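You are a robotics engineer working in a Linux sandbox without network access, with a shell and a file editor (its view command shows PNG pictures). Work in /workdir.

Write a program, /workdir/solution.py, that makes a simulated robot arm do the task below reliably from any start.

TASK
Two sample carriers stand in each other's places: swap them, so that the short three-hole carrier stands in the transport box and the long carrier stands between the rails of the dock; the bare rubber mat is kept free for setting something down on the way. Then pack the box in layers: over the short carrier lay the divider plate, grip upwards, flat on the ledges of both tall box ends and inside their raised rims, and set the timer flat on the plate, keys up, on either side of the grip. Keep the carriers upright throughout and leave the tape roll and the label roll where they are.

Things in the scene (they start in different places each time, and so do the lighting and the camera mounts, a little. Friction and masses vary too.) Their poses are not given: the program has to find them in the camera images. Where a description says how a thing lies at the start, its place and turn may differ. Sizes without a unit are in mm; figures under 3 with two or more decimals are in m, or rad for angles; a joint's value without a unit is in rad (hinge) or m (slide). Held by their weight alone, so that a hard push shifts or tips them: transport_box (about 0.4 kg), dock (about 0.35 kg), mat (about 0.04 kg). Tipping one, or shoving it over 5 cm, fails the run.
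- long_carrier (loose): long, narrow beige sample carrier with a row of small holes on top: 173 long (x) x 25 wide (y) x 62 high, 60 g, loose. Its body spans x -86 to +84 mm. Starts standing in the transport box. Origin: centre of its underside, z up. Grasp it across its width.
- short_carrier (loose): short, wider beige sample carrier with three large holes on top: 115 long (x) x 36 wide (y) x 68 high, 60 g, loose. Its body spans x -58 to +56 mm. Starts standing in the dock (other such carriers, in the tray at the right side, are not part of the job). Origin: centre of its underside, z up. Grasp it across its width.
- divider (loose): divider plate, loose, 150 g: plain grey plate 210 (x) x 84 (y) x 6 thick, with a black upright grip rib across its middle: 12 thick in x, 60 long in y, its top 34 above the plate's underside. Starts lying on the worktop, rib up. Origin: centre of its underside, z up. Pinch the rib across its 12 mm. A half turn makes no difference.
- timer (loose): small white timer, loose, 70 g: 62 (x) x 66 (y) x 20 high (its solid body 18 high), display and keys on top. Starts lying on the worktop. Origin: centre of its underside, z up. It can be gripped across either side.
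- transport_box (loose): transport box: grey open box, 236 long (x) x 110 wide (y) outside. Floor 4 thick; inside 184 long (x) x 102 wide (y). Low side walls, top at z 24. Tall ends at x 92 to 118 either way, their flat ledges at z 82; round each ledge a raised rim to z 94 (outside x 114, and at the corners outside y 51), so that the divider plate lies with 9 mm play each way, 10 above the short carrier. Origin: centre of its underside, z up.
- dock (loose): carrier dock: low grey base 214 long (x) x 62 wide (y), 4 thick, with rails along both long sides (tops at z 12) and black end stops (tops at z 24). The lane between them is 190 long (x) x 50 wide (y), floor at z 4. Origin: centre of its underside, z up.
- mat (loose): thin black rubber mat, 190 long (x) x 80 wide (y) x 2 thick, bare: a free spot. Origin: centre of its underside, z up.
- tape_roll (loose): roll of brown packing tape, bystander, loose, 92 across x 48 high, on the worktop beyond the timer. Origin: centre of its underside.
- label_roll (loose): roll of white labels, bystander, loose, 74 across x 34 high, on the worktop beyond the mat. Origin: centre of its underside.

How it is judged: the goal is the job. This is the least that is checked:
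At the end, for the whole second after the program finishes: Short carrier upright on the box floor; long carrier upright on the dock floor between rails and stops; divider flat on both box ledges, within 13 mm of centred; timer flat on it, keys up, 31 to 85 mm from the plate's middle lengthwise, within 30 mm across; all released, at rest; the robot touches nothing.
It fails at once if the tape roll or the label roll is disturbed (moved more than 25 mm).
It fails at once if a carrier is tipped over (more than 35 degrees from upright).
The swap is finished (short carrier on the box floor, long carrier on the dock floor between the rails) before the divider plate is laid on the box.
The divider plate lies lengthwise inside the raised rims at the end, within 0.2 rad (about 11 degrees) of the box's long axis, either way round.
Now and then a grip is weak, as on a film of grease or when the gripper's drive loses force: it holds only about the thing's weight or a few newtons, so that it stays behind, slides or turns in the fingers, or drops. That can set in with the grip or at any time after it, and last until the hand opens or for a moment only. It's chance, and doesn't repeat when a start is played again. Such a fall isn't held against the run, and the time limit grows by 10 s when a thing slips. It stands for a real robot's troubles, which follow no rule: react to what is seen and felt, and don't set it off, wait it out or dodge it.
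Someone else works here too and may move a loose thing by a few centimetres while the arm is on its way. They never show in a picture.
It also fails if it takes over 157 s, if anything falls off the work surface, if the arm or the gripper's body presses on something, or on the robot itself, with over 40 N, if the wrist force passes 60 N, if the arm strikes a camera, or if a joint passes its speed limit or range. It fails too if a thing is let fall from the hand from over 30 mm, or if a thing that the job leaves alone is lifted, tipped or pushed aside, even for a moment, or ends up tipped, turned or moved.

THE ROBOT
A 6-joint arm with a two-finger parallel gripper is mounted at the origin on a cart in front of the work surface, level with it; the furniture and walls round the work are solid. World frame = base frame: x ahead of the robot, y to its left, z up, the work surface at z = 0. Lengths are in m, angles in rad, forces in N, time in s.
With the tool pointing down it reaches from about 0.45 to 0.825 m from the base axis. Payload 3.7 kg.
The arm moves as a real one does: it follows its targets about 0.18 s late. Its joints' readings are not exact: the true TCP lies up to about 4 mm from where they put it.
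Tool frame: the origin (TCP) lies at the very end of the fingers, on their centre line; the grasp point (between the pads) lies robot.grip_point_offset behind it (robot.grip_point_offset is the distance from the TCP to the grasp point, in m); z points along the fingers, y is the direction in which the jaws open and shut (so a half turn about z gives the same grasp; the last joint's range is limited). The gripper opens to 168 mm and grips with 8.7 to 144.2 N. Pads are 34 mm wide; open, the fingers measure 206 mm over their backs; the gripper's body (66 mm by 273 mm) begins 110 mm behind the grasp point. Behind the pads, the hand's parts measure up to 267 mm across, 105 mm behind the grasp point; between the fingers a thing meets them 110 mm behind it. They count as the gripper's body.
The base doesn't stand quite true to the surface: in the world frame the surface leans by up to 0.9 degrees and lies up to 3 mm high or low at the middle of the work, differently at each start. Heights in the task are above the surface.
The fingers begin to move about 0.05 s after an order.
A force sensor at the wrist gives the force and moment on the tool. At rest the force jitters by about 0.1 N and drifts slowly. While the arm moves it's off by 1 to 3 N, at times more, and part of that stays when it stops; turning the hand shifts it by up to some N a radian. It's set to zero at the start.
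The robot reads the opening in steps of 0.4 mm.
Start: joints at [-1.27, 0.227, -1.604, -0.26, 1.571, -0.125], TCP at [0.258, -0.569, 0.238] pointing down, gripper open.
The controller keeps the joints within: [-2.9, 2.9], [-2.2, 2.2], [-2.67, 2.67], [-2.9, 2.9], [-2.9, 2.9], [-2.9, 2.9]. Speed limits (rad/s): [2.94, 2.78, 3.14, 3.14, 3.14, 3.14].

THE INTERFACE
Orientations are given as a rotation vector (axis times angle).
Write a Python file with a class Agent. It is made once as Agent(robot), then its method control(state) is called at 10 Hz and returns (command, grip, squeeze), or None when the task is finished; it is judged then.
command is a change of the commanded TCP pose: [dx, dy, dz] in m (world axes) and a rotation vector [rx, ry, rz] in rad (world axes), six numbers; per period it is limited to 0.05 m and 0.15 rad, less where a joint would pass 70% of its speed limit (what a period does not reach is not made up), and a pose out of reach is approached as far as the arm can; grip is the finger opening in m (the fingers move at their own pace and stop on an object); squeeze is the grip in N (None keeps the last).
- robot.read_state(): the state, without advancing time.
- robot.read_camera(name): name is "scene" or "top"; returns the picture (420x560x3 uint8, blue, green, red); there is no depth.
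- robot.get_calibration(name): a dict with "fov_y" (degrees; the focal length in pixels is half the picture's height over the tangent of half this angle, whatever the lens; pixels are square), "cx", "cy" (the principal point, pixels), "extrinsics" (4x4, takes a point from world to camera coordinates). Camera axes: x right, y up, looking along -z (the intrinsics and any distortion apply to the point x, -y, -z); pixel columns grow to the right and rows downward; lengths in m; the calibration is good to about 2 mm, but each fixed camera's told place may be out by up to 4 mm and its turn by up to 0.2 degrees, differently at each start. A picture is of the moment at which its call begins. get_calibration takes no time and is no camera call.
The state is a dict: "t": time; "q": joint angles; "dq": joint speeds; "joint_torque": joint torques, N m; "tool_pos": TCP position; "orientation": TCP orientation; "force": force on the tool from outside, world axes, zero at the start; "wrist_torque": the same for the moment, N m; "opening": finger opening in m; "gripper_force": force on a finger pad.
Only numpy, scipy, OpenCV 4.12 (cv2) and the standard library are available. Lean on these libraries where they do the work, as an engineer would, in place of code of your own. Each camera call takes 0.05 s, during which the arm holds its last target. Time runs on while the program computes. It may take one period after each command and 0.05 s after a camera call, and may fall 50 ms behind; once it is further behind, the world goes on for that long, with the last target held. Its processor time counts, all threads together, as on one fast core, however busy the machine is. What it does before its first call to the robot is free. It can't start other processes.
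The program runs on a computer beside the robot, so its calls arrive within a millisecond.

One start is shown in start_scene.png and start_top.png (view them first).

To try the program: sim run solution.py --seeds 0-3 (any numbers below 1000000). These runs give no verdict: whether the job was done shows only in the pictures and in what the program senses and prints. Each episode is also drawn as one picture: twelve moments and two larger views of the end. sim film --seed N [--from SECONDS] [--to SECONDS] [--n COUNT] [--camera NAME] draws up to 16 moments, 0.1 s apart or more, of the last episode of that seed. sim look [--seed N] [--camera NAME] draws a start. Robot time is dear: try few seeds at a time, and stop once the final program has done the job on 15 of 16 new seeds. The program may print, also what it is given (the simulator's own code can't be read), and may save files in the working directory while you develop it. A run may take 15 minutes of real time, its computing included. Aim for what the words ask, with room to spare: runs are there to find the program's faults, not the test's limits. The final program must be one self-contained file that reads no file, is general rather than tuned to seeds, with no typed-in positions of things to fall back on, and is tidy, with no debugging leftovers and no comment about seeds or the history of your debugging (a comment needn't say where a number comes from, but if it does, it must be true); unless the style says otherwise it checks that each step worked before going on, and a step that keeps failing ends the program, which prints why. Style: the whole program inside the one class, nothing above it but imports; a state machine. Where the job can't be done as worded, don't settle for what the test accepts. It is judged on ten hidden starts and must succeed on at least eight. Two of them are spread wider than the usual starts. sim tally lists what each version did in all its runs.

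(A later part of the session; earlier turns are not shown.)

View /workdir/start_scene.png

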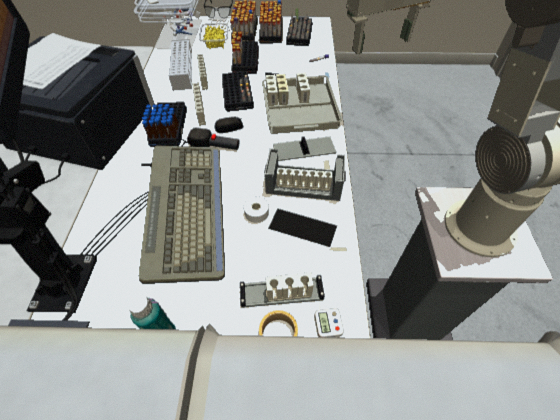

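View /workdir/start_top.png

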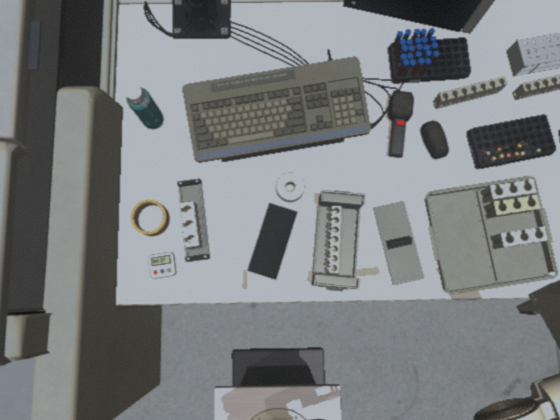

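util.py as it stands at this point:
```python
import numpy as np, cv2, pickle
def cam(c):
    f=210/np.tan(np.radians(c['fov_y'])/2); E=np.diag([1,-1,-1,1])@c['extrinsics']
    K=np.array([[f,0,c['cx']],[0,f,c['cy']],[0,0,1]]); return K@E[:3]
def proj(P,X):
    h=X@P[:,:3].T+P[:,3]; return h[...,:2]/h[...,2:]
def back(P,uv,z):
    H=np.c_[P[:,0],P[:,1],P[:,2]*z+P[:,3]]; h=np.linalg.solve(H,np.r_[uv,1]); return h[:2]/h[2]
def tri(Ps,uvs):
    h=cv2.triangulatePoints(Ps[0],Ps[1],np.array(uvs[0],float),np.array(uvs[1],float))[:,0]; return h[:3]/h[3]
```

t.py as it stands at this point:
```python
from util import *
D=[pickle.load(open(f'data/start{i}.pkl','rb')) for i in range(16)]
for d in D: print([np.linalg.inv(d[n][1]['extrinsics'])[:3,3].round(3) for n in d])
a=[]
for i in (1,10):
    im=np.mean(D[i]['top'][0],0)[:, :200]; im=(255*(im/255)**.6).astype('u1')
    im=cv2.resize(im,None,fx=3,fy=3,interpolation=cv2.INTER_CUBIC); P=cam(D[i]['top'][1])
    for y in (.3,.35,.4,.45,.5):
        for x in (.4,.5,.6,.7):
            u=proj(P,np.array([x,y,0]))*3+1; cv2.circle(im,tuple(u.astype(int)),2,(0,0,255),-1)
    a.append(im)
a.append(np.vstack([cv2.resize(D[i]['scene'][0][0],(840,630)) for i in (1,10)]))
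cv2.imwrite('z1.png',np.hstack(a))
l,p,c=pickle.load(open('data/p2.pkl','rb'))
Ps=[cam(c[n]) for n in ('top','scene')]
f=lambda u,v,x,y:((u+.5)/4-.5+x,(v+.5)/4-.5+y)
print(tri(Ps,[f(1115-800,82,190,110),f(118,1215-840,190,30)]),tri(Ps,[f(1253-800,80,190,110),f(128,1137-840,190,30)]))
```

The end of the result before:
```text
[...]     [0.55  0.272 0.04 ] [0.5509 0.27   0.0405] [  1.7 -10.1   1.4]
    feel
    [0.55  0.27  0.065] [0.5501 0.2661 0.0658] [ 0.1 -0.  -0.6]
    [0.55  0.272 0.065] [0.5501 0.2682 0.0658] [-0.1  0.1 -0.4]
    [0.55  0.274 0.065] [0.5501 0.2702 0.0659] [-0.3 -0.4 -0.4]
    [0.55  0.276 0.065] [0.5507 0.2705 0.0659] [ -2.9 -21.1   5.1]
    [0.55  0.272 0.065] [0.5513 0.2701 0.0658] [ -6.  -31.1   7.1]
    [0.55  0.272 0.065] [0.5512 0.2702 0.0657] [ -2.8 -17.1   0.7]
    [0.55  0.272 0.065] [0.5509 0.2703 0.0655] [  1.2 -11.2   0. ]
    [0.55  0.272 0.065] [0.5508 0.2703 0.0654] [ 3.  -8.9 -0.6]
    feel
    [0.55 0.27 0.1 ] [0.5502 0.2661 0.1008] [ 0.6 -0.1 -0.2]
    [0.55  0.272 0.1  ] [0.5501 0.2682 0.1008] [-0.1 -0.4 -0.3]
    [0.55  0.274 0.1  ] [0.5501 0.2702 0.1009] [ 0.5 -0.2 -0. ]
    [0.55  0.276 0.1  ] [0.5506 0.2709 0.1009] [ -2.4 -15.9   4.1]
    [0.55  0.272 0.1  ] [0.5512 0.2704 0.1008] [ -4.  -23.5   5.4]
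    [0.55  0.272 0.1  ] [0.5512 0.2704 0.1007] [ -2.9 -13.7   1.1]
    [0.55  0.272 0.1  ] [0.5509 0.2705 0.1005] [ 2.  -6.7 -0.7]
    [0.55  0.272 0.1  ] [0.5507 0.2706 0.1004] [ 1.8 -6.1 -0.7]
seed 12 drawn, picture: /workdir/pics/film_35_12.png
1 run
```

```bash
cd /workdir; mkdir -p src; cat > src/a_head.py <<'E'
import itertools
from types import SimpleNamespace

import cv2
import numpy as np
from scipy.optimize import least_squares
from scipy.spatial.transform import Rotation


class Agent:
    """Swaps the two carriers, then packs the box with the divider and the timer.

    Things are found by fitting their outlines to both cameras. Poses are 4x4
    matrices in the bench frame, whose z = 0 is the work surface. The hand frame
    has its origin at the TCP, y along the jaws' travel and z up the fingers.
    """

    # Shapes, in mm. A block is (x0, x1, y0, y1, z0, z1, tone) and a ring is
    # (x, y, z, radius, tone). The tone says whether the inside of an outline
    # looks darker (-1) or brighter (1) than its surroundings, or either (0).
    BLOCKS = {
        "box": [(-92, 92, 51, 55, 0, 24, -1), (-92, 92, -55, -51, 0, 24, -1),
                (92, 118, -55, 55, 0, 82, -1), (-118, -92, -55, 55, 0, 82, -1),
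                (114, 118, -55, 55, 82, 94, -1), (-118, -114, -55, 55, 82, 94, -1),
                (92, 114, 51, 55, 82, 94, -1), (92, 114, -55, -51, 82, 94, -1),
                (-114, -92, 51, 55, 82, 94, -1), (-114, -92, -55, -51, 82, 94, -1)],
        "dock": [(-95, 95, 25, 31, 0, 12, -1), (-95, 95, -31, -25, 0, 12, -1),
                 (95, 107, -31, 31, 0, 24, -1), (-107, -95, -31, 31, 0, 24, -1)],
        "long": [(-85, 85, -12.5, 12.5, 0, 62, 0)],
        "short": [(-57, 57, -18, 18, 0, 68, 0)],
        "divider": [(-105, 105, -42, 42, 0, 6, -1), (-6, 6, -30, 30, 6, 34, -1)],
        "mat": [(-95, 95, -40, 40, 0, 2, -1)],
        "timer": [(-31, 31, -33, 33, 0, 18, 0), (-23, 23, 4, 26, 19, 19, -1)],
        "tape": [],
        "label": [],
        "hand": [(-33, 33, -136.5, 136.5, 121.5, 266, 0)],
    }
    RINGS = {
        "long": [(24 * i, 0, 62, 8, -1) for i in range(-3, 4)],
        "short": [(37 * i, 0, 68, 11, -1) for i in range(-1, 2)],
        "timer": [(17 * i, -16, 20, 5.5, -1) for i in range(-1, 2)],
        "tape": [(0, 0, 48, 46, -1), (0, 0, 48, 38, 1)],
        "label": [(0, 0, 34, 37, 0), (0, 0, 34, 13, -1)],
    }
    # Overall half length, half width, height and corner radius, in m.
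    SIZE = {
        "box": (.118, .055, .094, 0), "dock": (.107, .031, .024, 0),
        "long": (.085, .0125, .062, 0), "short": (.057, .018, .068, 0),
        "divider": (.105, .042, .034, 0), "mat": (.095, .04, .002, 0),
        "timer": (.031, .033, .02, 0), "tape": (.046, .046, .048, .046),
        "label": (.037, .037, .034, .037),
    }
    CAMERAS = ("top", "scene")
    CELL = .003  # grid of the template search
E
cat > src/c_vision.py <<'E'

    # ---------------------------------------------------------------- geometry

    @staticmethod
    def pose(x=0., y=0., z=0., yaw=0., pitch=0., roll=0.):
        T = np.eye(4)
        T[:3, :3] = Rotation.from_euler("ZYX", [yaw, pitch, roll]).as_matrix()
        T[:3, 3] = x, y, z
        return T

    @staticmethod
    def twist(v):
        """The transform with translation v[:3] and rotation vector v[3:]."""
        T = np.eye(4)
        T[:3, :3] = cv2.Rodrigues(np.array(v[3:], float))[0]
        T[:3, 3] = v[:3]
        return T

    @staticmethod
    def apply(T, points):
        return points @ np.swapaxes(T[..., :3, :3], -1, -2) + T[..., None, :3, 3]

    @staticmethod
    def yaw_of(T):
        return np.arctan2(-T[0, 1], T[1, 1])

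    @staticmethod
    def corners(block):
        return np.array(list(itertools.product(block[0:2], block[2:4], block[4:6])))

    def project(self, P, points):
        h = self.apply(P, points)
        return h[..., :2] / h[..., 2:]

    def gap(self, name, A, B):
        """How far the ends of a thing move between two poses, half turns aside."""
        reach = self.SIZE[name][0] * (not self.SIZE[name][3])
        turn = abs(np.sin(self.yaw_of(A) - self.yaw_of(B)))
        return np.linalg.norm(A[:3, 3] - B[:3, 3]) + reach * turn

    def sample_edges(self, name):
        """Points on a shape's edges: place, normals of both faces there, tone."""
        rows = []
        axes = np.eye(3)
        step = 6 if name == "hand" else 4
        for *limits, tone in self.BLOCKS[name]:
            limits = np.reshape(limits, (3, 2))
            printed = limits[2, 0] == limits[2, 1]
            for a, b, along in ((2, 0, 1), (2, 1, 0), (0, 1, 2)):
                low, high = limits[along]
                count = int((high - low) / step) - 1
                for i, j in itertools.product((0, 1), repeat=2):
                    if count < 2 or (printed and i == 0):
                        continue
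                    for s in np.linspace(low + step, high - step, count):
                        point = axes[a] * limits[a, i] + axes[b] * limits[b, j] + axes[along] * s
                        depth = (limits[2, 1] - limits[2, 0]) * (a == 2 and i == 1)
                        rows.append([*point, *axes[a] * (2 * i - 1), *axes[b] * (2 * j - 1),
                                     tone, depth, printed])
        for x, y, z, radius, tone in self.RINGS.get(name, []):
            count = max(12, int(2 * np.pi * radius / step))
            for angle in np.arange(count) * 2 * np.pi / count:
                c, s = np.cos(angle), np.sin(angle)
                rows.append([x + radius * c, y + radius * s, z, 0, 0, 1, c, s, 0, tone, 0, 1])
        rows = np.array(rows, float)
        return SimpleNamespace(point=rows[:, :3] / 1000, face_a=rows[:, 3:6], face_b=rows[:, 6:9],
                               tone=rows[:, 9], depth=rows[:, 10] / 1000, printed=rows[:, 11] > 0)

    # ------------------------------------------------------------------ vision

    def projection(self, camera, correction, bench):
        """Bench frame to pixels, with the camera moved by a small correction."""
        told = self.calibration[camera]
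        focal = 210 / np.tan(np.radians(told["fov_y"]) / 2)
        K = np.array([[focal, 0, told["cx"]], [0, -focal, -told["cy"]], [0, 0, -1]])
        K[0, 2] *= -1
        return K @ (self.twist(correction) @ told["extrinsics"] @ bench)[:3]

    def arm_blocks(self):
        """Blocks that enclose the arm and the fingers, as corners in the bench frame."""
        q = self.state["q"]
        base = np.linalg.inv(self.bench) @ self.pose(z=.33, yaw=q[0])
        upper = base @ self.pose(pitch=q[1])
        lower = upper @ self.pose(z=.334, pitch=-q[2])
        wrist = lower @ self.pose(z=.326, pitch=q[3])
        hand = self.hand()
        jaw = self.state["opening"] / 2
        parts = [(upper, (-.09, .09, -.13, .13, -.1, .42)),
                 (lower, (-.07, .07, -.08, .08, -.08, .3)),
                 (wrist, (-.075, .075, -.09, .135, -.075, .075)),
                 (wrist, (-.05, .05, .028, .128, .0, .22)),
                 (hand, (-.044, .044, -.044, .044, .266, .41)),
                 (hand, (-.02, .02, jaw - .002, jaw + .022, -.002, .12)),
                 (hand, (-.02, .02, -jaw - .022, -jaw + .002, -.002, .12))]
        return [self.apply(T, self.corners(block)) for T, block in parts]

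    def cover(self, P, solids):
        """The pixels that the given convex solids hide."""
        mask = np.zeros((420, 560), np.uint8)
        for solid in solids:
            if self.apply(P, solid)[:, 2].min() > .02:
                cv2.fillConvexPoly(mask, cv2.convexHull(self.project(P, solid).astype(np.int32)), 1)
        return cv2.dilate(mask, np.ones((5, 5), np.uint8))

    def take_views(self):
        """One picture from each camera, with its gradients and what hides parts of it."""
        arm = self.arm_blocks() + [self.corners(self.MACHINE_TOP)]
        body = self.apply(self.hand(), self.corners(self.HAND_BODY))
        views = []
        for camera in self.CAMERAS:
            picture = self.robot.read_camera(camera).astype(np.float32)
            shade = np.log(picture @ np.float32([.5, .3, .2]) + 30)
            shade = cv2.GaussianBlur(shade, (0, 0), .7)
            P = self.projection(camera, self.correction[camera], self.bench)
            behind_arm = self.cover(P, arm)
            views.append(SimpleNamespace(
                camera=camera, shade=shade, behind_arm=behind_arm,
                hidden=behind_arm | self.cover(P, [body]), gradient=self.gradient(shade)))
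        self.aim(views)
        return views

    def aim(self, views):
        for view in views:
            view.P = self.projection(view.camera, self.correction[view.camera], self.bench)
            view.eye = -np.linalg.solve(view.P[:, :3], view.P[:, 3])

    @staticmethod
    def gradient(shade):
        return np.dstack(cv2.sepFilter2D(shade, -1, *cv2.getDerivKernels(dx, 1 - dx, 3, normalize=True))
                         for dx in (1, 0)) if False else np.dstack(
            [cv2.Sobel(shade, -1, dx, 1 - dx, scale=1 / 8) for dx in (1, 0)])

    @staticmethod
    def lookup(image, pixels, outside=0):
        flat = pixels.reshape(-1, pixels.shape[-2], 2).astype(np.float32)
        values = cv2.remap(image, flat, None, cv2.INTER_LINEAR, borderValue=outside)
        return values.reshape(pixels.shape[:-1] + image.shape[2:])

    def blocked(self, eye, points, solids):
        """Which points lie behind a block of one of the (name, pose) solids."""
        hit = np.zeros(len(points), bool)
        for name, T in solids:
            limits = self.solid[name]
            inverse = np.linalg.inv(T)
            start = self.apply(inverse, points)
            ray = self.apply(inverse, eye[None]) - start + 1e-9
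            start = start + .001 * ray
            ends = (limits.transpose(2, 0, 1)[:, :, None] - start) / ray
            near = np.minimum(*ends).max(axis=2)
            far = np.maximum(*ends).min(axis=2)
            hit |= (far > np.maximum(near, 0)).any(axis=0)
        return hit

    def outline(self, name, T, view, others=True):
        """The edge points of a thing that face a camera and no thing hides.

        Returns them in the thing's frame, with their tangents, their outward
        directions and their tones."""
        edges = self.edges[name]
        sight = self.apply(np.linalg.inv(T), view.eye[None]) - edges.point
        sight /= np.linalg.norm(sight, axis=1, keepdims=True)
        facing_a = np.sum(edges.face_a * sight, axis=1)
        facing_b = np.sum(edges.face_b * sight, axis=1)
        a, b = facing_a > 0, (facing_b > 0) & ~edges.printed
        crease = a & (facing_b * edges.depth > .005)
        keep = (a ^ b) | crease
        solids = [(name, T)] if name != "hand" else []
        if others and name != "hand":
            solids += [item for item in self.things.items() if item[0] != name
                       and np.linalg.norm(item[1][:2, 3] - T[:2, 3]) < .25]
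        keep[keep] = ~self.blocked(view.eye, self.apply(T, edges.point[keep]), solids)
        outward = np.where(a[:, None], edges.face_b, edges.face_a)
        tone = np.where(crease, float(name != "hand"), edges.tone)
        return SimpleNamespace(point=edges.point[keep], outward=outward[keep], tone=tone[keep],
                               tangent=np.cross(edges.face_a, edges.face_b)[keep])

    def draw(self, line, T, P):
        """An outline's pixels and outward unit normals, for one pose or many."""
        pixels, ahead, out = (self.project(P, self.apply(T, line.point + .001 * shift))
                              for shift in (0, line.tangent, line.outward))
        normal = (ahead - pixels)[..., ::-1] * [1, -1]
        normal *= np.sign(np.sum(normal * (out - pixels), axis=-1, keepdims=True))
        return pixels, normal / (np.linalg.norm(normal, axis=-1, keepdims=True) + 1e-12)

    @staticmethod
    def directions(g):
        """Gradient direction and doubled direction, fading out where the contrast is low."""
        x, y = np.moveaxis(g / np.sqrt(np.sum(g * g, axis=-1, keepdims=True) + .03 ** 2), -1, 0)
        return np.stack([x, y, x * x - y * y, 2 * x * y], axis=-1)

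    @staticmethod
    def expected(normal, tone):
        """What directions() should give on an edge with this normal and tone."""
        x, y = np.moveaxis(normal, -1, 0)
        either = tone == 0
        return np.stack([-tone * x, -tone * y, either * (x * x - y * y), either * 2 * x * y], axis=-1)

    def rate(self, name, poses, views):
        """For similar poses: how well the pictures agree (up to 1), and how many points show."""
        total = count = np.zeros(len(poses))
        for view in views:
            line = self.outline(name, poses[0], view)
            if not len(line.point):
                continue
            pixels, normal = self.draw(line, np.array(poses), view.P)
            shown = self.lookup(view.hidden, pixels, 1) == 0
            found = self.directions(self.lookup(view.gradient, pixels))
            total = total + np.sum(np.sum(found * self.expected(normal, line.tone), -1) * shown, -1)
            count = count + shown.sum(-1)
        return total / (count + 15), count

    def search(self, name, centre, reach, yaws, views):
        """Template search round a place. Returns (agreement, pose) for each yaw."""
        height = centre[2] + self.SIZE[name][2] * .6
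        half = int((np.hypot(*self.SIZE[name][:2]) + .8 * self.SIZE[name][2]) / self.CELL) + 2
        cells = (np.array(reach) / self.CELL).astype(int)
        origin = centre[:2] - (cells + half) * self.CELL
        grid = np.array([[self.CELL, 0, origin[0]], [0, self.CELL, origin[1]], [0, 0, height], [0, 0, 1]])
        size = tuple(int(n) for n in 2 * (cells + half) + 1)
        flags = cv2.INTER_LINEAR | cv2.WARP_INVERSE_MAP
        layers = []
        for view in views:
            warp = view.P @ grid
            shown = 1 - cv2.warpPerspective(view.hidden, warp, size, flags=flags, borderValue=1)
            shown = shown.astype(np.float32)
            field = self.directions(self.gradient(cv2.warpPerspective(view.shade, warp, size, flags=flags)))
            layers.append((view, np.linalg.solve(warp, view.P), field * shown[..., None], shown))
        results = []
        for yaw in yaws:
            T = self.pose(*centre, yaw)
            total = count = 0
            for view, P, field, shown in layers:
                line = self.outline(name, T, view, others=False)
                pixels, normal = self.draw(line, T, P)
                col, row = np.clip(np.rint(pixels - cells).astype(int), 0, 2 * half).T
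                top, left = row.min(), col.min()
                template = np.zeros((row.max() - top + 1, col.max() - left + 1, 4), np.float32)
                weight = np.zeros(template.shape[:2], np.float32)
                np.add.at(template, (row - top, col - left), self.expected(normal, line.tone))
                np.add.at(weight, (row - top, col - left), 1)
                window = np.s_[top:row.max() + 2 * cells[1] + 1, left:col.max() + 2 * cells[0] + 1]
                total = total + cv2.matchTemplate(field[window], template, cv2.TM_CCORR)
                count = count + cv2.matchTemplate(shown[window], weight, cv2.TM_CCORR) + .1 * len(row)
            _, best, _, cell = cv2.minMaxLoc(total / count)
            T[:2, 3] += (np.array(cell) - cells) * self.CELL
            results.append((best, T))
        return results

    def match(self, name, T, view, span):
        """Pairs outline points with the strongest picture edge within span pixels."""
        line = self.outline(name, T, view)
        if not len(line.point):
            return line.point, np.zeros((0, 2)), np.zeros((0, 2))
        pixels, normal = self.draw(line, T, view.P)
        offsets = np.arange(-span, span + .1, .25)
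        probes = pixels[:, None] + offsets[:, None] * normal[:, None]
        slope = np.sum(self.lookup(view.gradient, probes) * normal[:, None], axis=-1)
        slope = np.where(line.tone[:, None] == 0, abs(slope), -line.tone[:, None] * slope)
        peak = slope.argmax(axis=1)
        hidden = view.behind_arm if name == "hand" else view.hidden
        good = ((peak > 0) & (peak < len(offsets) - 1) & (slope.max(axis=1) > .02)
                & (self.lookup(hidden, pixels, 1) == 0))
        crest = np.maximum(slope - .75 * slope.max(axis=1, keepdims=True), 0)[good]
        crest *= abs(offsets - offsets[peak[good], None]) < 1.3
        offset = crest @ offsets / crest.sum(axis=1)
        return line.point[good], pixels[good] + offset[:, None] * normal[good], normal[good]

    def misfit(self, P, T, matches):
        points, pixels, normal = matches
        return np.sum((self.project(P @ T, points) - pixels) * normal, axis=1)

    def slid(self, T, v):
        return T @ self.twist([v[0], v[1], 0, 0, 0, v[2]])

    def refine(self, name, T, views):
        """Slides and turns a pose on its support until its outline fits the pictures."""
        scale = np.array([.003, .003, .04])
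        for span in (3, 2):
            matches = [self.match(name, T, view, span) for view in views]

            def residual(v):
                moved = self.slid(T, v * scale)
                return np.concatenate([v] + [self.misfit(view.P, moved, m) for view, m in zip(views, matches)])

            T = self.slid(T, scale * least_squares(residual, np.zeros(3), loss="soft_l1", f_scale=.4,
                                                   ftol=1e-3, max_nfev=10).x)
        return T

    def best_fit(self, name, candidates, views, tries):
        """Refines the best distinct candidates. Returns the winner's agreement and pose."""
        starts = []
        for _, T in sorted(candidates, key=lambda c: -c[0]):
            if len(starts) < tries and all(self.gap(name, T, S) > .012 for S in starts):
                starts.append(T)
        fits = [self.refine(name, self.settle(name, T), views) for T in starts]
        return max(((self.rate(name, [T], views)[0][0], T) for T in fits), key=lambda c: c[0])

    def yaw_step(self, name):
        return 7. if self.SIZE[name][3] else min(.2, .008 / self.SIZE[name][0])

    def find_anywhere(self, name, views):
        """Searches the whole work area, strip by strip, in the top camera."""
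        x0, x1, y0, y1 = self.WORK_AREA
        yaws = np.arange(0, 2 * np.pi if name == "timer" else np.pi, self.yaw_step(name))
        width = (y1 - y0) / 4
        candidates = []
        for y in np.arange(y0 + width / 2, y1, width):
            candidates += self.search(name, np.array([(x0 + x1) / 2, y, 0]),
                                      ((x1 - x0) / 2, width / 2), yaws, views[:1])
        return self.best_fit(name, candidates, views, 3)

    def find_near(self, name, T, views, turn=.4):
        step = self.yaw_step(name)
        yaws = self.yaw_of(T) + step * np.arange(-int(turn / step), int(turn / step) + 1)
        return self.best_fit(name, self.search(name, T[:3, 3], (.06, .06), yaws, views), views, 2)

    def settle(self, name, T):
        """Puts a pose at the height of whatever lies under it."""
        T = T.copy()
        if T[2, 3] < .04:
            T[2, 3] = 0
            for base, level in (("mat", .002), ("dock", .004), ("box", .004), ("divider", .006)):
                if base in self.things and base != name and name in self.GRASPS:
                    at = np.linalg.solve(self.things[base], T[:, 3])
                    if (abs(at[:2]) < self.SIZE[base][:2]).all() and abs(at[2]) < .02:
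                        T[2, 3] = level
        return T

    def adjust(self, span):
        """Fits the camera mounts, the bench plane and the things to the stored sightings.

        The sightings of the hand tie both cameras to the arm's own readings."""
        names = list(self.things)
        scale = np.r_[np.tile([.003] * 3 + [.002] * 3, 2), .003, .01, .01, np.tile([.01, .01, .1], len(names))]
        self.aim(self.first_views)
        things = [(i, k, self.match(name, self.things[name], view, 2))
                  for i, name in enumerate(names) for k, view in enumerate(self.first_views)]
        hands = []
        for hand, views in self.hand_views:
            self.aim(views)
            T = np.linalg.solve(self.bench, hand)
            hands += [(hand, k, self.match("hand", T, view, span)) for k, view in enumerate(views)]

        def unpack(v):
            v = v * scale
            bench = self.pose(.55) @ self.twist([0, 0, *v[12:15], 0]) @ self.pose(-.55)
            poses = [self.slid(self.things[name], v[15 + 3 * i:]) for i, name in enumerate(names)]
            return dict(zip(self.CAMERAS, (v[:6], v[6:12]))), bench, poses

        def residual(v):
            correction, bench, poses = unpack(v)
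            P = [self.projection(camera, correction[camera], np.eye(4)) for camera in self.CAMERAS]
            return np.concatenate([v] + [self.misfit(P[k], bench @ poses[i], m) for i, k, m in things]
                                  + [self.misfit(P[k], hand, m) for hand, k, m in hands])

        def loss(z):
            """Quadratic for the priors, robust for the edge points."""
            root = np.sqrt(1 + z)
            rho = .1 * np.array([2 * (root - 1), 1 / root, -.5 / root ** 3])
            rho[:, :len(scale)] = z[:len(scale)], np.ones(len(scale)), np.zeros(len(scale))
            return rho

        start = np.r_[self.adjustment, np.zeros(3 * len(names))]
        v = least_squares(residual, start, loss=loss, f_scale=.4, ftol=1e-3, max_nfev=8).x
        self.correction, self.bench, poses = unpack(v)
        self.things = dict(zip(names, poses))
        self.adjustment = v[:15]
E
python3 - <<'E'
s=open('/workdir/src/c_vision.py').read()
a=s.index('        return np.dstack(cv2.sepFilter2D'); b=s.index('    @staticmethod\n    def lookup')
s=s[:a]+'        return np.dstack([cv2.Sobel(shade, -1, dx, 1 - dx, scale=1 / 8) for dx in (1, 0)])\n\n'+s[b:]
s=s.replace('''[[focal, 0, told["cx"]], [0, -focal, -told["cy"]], [0, 0, -1]])
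        K[0, 2] *= -1''','''[[focal, 0, -told["cx"]], [0, -focal, -told["cy"]], [0, 0, -1]])''')
open('/workdir/src/c_vision.py','w').write(s)
E
cat > src/b_tmp.py <<'E'
    WORK_AREA=(.40,.74,-.40,.40)
    MACHINE_TOP=(-.2,1.3,.45,.8,0,.46)
    HAND_BODY=(-.034,.034,-.138,.138,.116,.268)
    GRASPS={'long':0,'short':0,'divider':0,'timer':0}
    def __init__(self, robot):
        self.robot=robot
        self.edges={n:self.sample_edges(n) for n in self.BLOCKS}
        self.solid={n:(np.array([b[:6] for b in B])/1000 if B else np.array([[-.7,.7,-.7,.7,0,0]])*self.SIZE[n][0]+[0,0,0,0,0,self.SIZE[n][2]]).reshape(-1,3,2) for n,B in self.BLOCKS.items()}
        self.calibration={c:robot.get_calibration(c) for c in self.CAMERAS}
        self.correction={c:np.zeros(6) for c in self.CAMERAS}
        self.adjustment=np.zeros(15); self.bench=np.eye(4); self.things={}; self.hand_views=[]
        self.state=robot.read_state()
    def hand(self):
        return np.linalg.solve(self.bench,self.twist(np.r_[self.state['tool_pos'],self.state['orientation']]))@np.diag([1.,-1,-1,1])
E
cat > off.py <<'E'
from util import *
import time,sys
cv2.setNumThreads(1)
S0=pickle.load(open('data/p2.pkl','rb'))[0][0][0]
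class Fake:
    grip_point_offset=.0115
    def __init__(s,ims,cal,st=S0): s.ims,s.cal,s.st=ims,cal,st
    def read_camera(s,n): return s.ims[n]
    def get_calibration(s,n): return s.cal[n]
    def read_state(s): return s.st
def start(i):
    d=pickle.load(open(f'data/start{i}.pkl','rb'))
    return Fake({n:d[n][0][0] for n in d},{n:d[n][1] for n in d})
def overlay(a,views,ims,extra={},z=4,crop={'top':(100,150,450,320),'scene':(180,110,400,370)}):
    out=[]
    for v in views:
        x0,y0,x1,y1=crop[v.camera]
        im=ims[v.camera].copy(); im[v.hidden>0,2]=np.minimum(im[v.hidden>0,2].astype(int)+50,255)
        im=cv2.resize(im[y0:y1,x0:x1],None,fx=z,fy=z,interpolation=cv2.INTER_CUBIC)
        for n,T in {**a.things,**extra}.items():
            l=a.outline(n,T,v)
            if not len(l.point): continue
            px,_=a.draw(l,T,v.P)
            for p,t in zip(px,l.tone):
                cv2.circle(im,tuple(np.rint((p-[x0,y0]+.5)*z-.5).astype(int).tolist()),1 if z>2 else 0,{-1:(0,0,255),0:(0,200,0),1:(255,0,0)}[int(t)],-1)
        out.append(im)
    return out
def hcat(L):
    h=max(i.shape[0] for i in L); return np.hstack([np.pad(i,((0,h-i.shape[0]),(0,0),(0,0))) for i in L])
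E
cat > t1.py <<'E'
from off import *
exec(''.join(open('src/'+f).read() for f in('a_head.py','b_tmp.py','c_vision.py')))
res={};pics=[]
for i in range(16):
    r=start(i); a=Agent(r); t=time.process_time(); V=a.take_views(); o=''
    for n in('box','dock','divider','mat','timer','tape','label','long','short'):
        s,T=a.find_anywhere(n,V) if n not in('long','short') else a.find_near(n,a.settle(n,a.things['box' if n=='long' else 'dock']),V,.5)
        a.things[n]=T;o+=f' {n} {s:.2f} ({T[0,3]:.2f},{T[1,3]:.3f})'
    t1=time.process_time()-t; a.first_views=V; a.adjust(3); a.adjust(3); a.aim(V)
    print(i,f'{t1:.1f} {time.process_time()-t-t1:.1f}',o)
    res[i]=(a.things,[v.P for v in V]); pics.append(overlay(a,V,r.ims,z=2)[0])
    if i==0: cv2.imwrite('z2.png',hcat(overlay(a,V,r.ims)))
pickle.dump(res,open('data/res.pkl','wb'))
cv2.imwrite('z1.png',np.vstack([np.hstack(pics[k:k+3]) for k in range(1,16,3)]))
E
export OMP_NUM_THREADS=1 OPENBLAS_NUM_THREADS=1; python3 t1.py
```

View /workdir/z1.png

View /workdir/z2.png

```text
0 9.3 1.2  box 0.59 (0.53,-0.161) dock 0.42 (0.57,0.300) divider 0.80 (0.55,0.145) mat 0.92 (0.53,-0.003) timer 0.52 (0.53,-0.297) tape 0.51 (0.65,-0.298) label 0.49 (0.68,-0.042) long 0.40 (0.54,-0.156) short 0.48 (0.59,0.305)
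1 8.4 0.6  box 0.48 (0.54,0.017) dock 0.47 (0.62,0.339) divider 0.86 (0.60,0.208) mat 0.93 (0.52,-0.299) timer 0.53 (0.56,-0.150) tape 0.44 (0.67,-0.127) label 0.58 (0.67,-0.286) long 0.66 (0.54,0.034) short 0.54 (0.62,0.338)
2 7.3 0.6  box 0.47 (0.51,0.164) dock 0.45 (0.53,0.138) divider 0.72 (0.48,-0.279) mat 0.92 (0.56,0.301) timer 0.40 (0.52,-0.048) tape 0.31 (0.64,-0.036) label 0.62 (0.65,-0.031) long 0.57 (0.51,0.182) short 0.33 (0.48,0.182)
3 7.4 0.6  box 0.63 (0.54,0.198) dock 0.64 (0.54,0.172) divider 0.83 (0.50,-0.173) mat 0.93 (0.56,-0.295) timer 0.48 (0.50,0.055) tape 0.41 (0.62,0.043) label 0.65 (0.69,-0.237) long 0.64 (0.54,0.193) short 0.37 (0.51,0.193)
4 7.3 0.6  box 0.72 (0.56,0.187) dock 0.43 (0.58,-0.214) divider 0.83 (0.51,-0.029) mat 0.90 (0.56,0.323) timer 0.45 (0.42,-0.290) tape 0.51 (0.54,-0.316) label 0.53 (0.54,-0.317) long 0.53 (0.56,0.188) short 0.49 (0.61,-0.218)
5 6.8 0.4  box 0.56 (0.50,-0.306) dock 0.49 (0.48,-0.332) divider 0.90 (0.59,-0.179) mat 0.88 (0.50,0.036) timer 0.53 (0.63,0.295) tape 0.33 (0.51,0.236) label 0.63 (0.51,0.238) long 0.55 (0.50,-0.321) short 0.32 (0.47,-0.315)
6 6.8 0.4  box 0.66 (0.55,-0.291) dock 0.47 (0.51,0.096) divider 0.87 (0.54,0.274) mat 0.94 (0.53,-0.147) timer 0.58 (0.51,-0.013) tape 0.44 (0.63,-0.020) label 0.56 (0.63,-0.021) long 0.68 (0.54,-0.271) short 0.50 (0.49,0.102)
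7 6.2 0.4  box 0.56 (0.54,-0.001) dock 0.52 (0.54,0.251) divider 0.84 (0.54,-0.318) mat 0.93 (0.54,-0.216) timer 0.57 (0.41,0.137) tape 0.44 (0.54,0.139) label 0.67 (0.54,0.142) long 0.51 (0.54,-0.009) short 0.61 (0.53,0.254)
8 5.8 0.4  box 0.65 (0.53,-0.303) dock 0.57 (0.55,-0.002) divider 0.83 (0.48,0.267) mat 0.93 (0.48,-0.196) timer 0.56 (0.68,0.124) tape 0.36 (0.55,0.114) label 0.60 (0.55,0.116) long 0.61 (0.54,-0.323) short 0.49 (0.55,-0.002)
9 6.0 0.5  box 0.61 (0.58,-0.015) dock 0.44 (0.51,0.135) divider 0.83 (0.48,-0.222) mat 0.87 (0.51,0.265) timer 0.49 (0.66,-0.280) tape 0.37 (0.66,-0.154) label 0.66 (0.66,-0.156) long 0.47 (0.58,0.004) short 0.46 (0.52,0.139)
10 6.7 0.4  box 0.61 (0.59,0.299) dock 0.67 (0.60,-0.164) divider 0.84 (0.49,-0.294) mat 0.94 (0.51,0.004) timer 0.64 (0.54,0.119) tape 0.31 (0.43,0.164) label 0.60 (0.66,0.013) long 0.59 (0.59,0.279) short 0.52 (0.59,-0.165)
11 6.7 0.5  box 0.45 (0.53,0.173) dock 0.47 (0.51,0.303) divider 0.89 (0.51,-0.158) mat 0.93 (0.58,-0.262) timer 0.53 (0.48,-0.008) tape 0.40 (0.60,-0.022) label 0.65 (0.72,-0.247) long 0.68 (0.53,0.171) short 0.56 (0.52,0.308)
12 6.5 0.5  box 0.61 (0.51,-0.035) dock 0.53 (0.52,-0.166) divider 0.91 (0.58,0.132) mat 0.89 (0.53,0.336) timer 0.54 (0.51,-0.267) tape 0.57 (0.63,-0.300) label 0.42 (0.63,-0.301) long 0.53 (0.51,-0.019) short 0.54 (0.51,-0.168)
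13 7.1 0.5  box 0.61 (0.50,-0.284) dock 0.40 (0.48,0.178) divider 0.85 (0.63,0.281) mat 0.93 (0.50,-0.120) timer 0.63 (0.57,-0.004) tape 0.43 (0.64,0.092) label 0.66 (0.64,0.093) long 0.63 (0.50,-0.283) short 0.56 (0.46,0.183)
14 5.9 0.5  box 0.59 (0.55,0.271) dock 0.53 (0.58,-0.328) divider 0.82 (0.53,-0.201) mat 0.94 (0.54,-0.024) timer 0.61 (0.53,0.121) tape 0.43 (0.65,0.134) label 0.59 (0.67,-0.080) long 0.68 (0.56,0.276) short 0.59 (0.57,-0.326)
15 6.8 0.5  box 0.65 (0.50,-0.062) dock 0.60 (0.60,-0.314) divider 0.89 (0.54,-0.196) mat 0.92 (0.57,0.297) timer 0.58 (0.46,0.082) tape 0.38 (0.52,0.181) label 0.63 (0.52,0.184) long 0.55 (0.50,-0.065) short 0.45 (0.59,-0.311)
```

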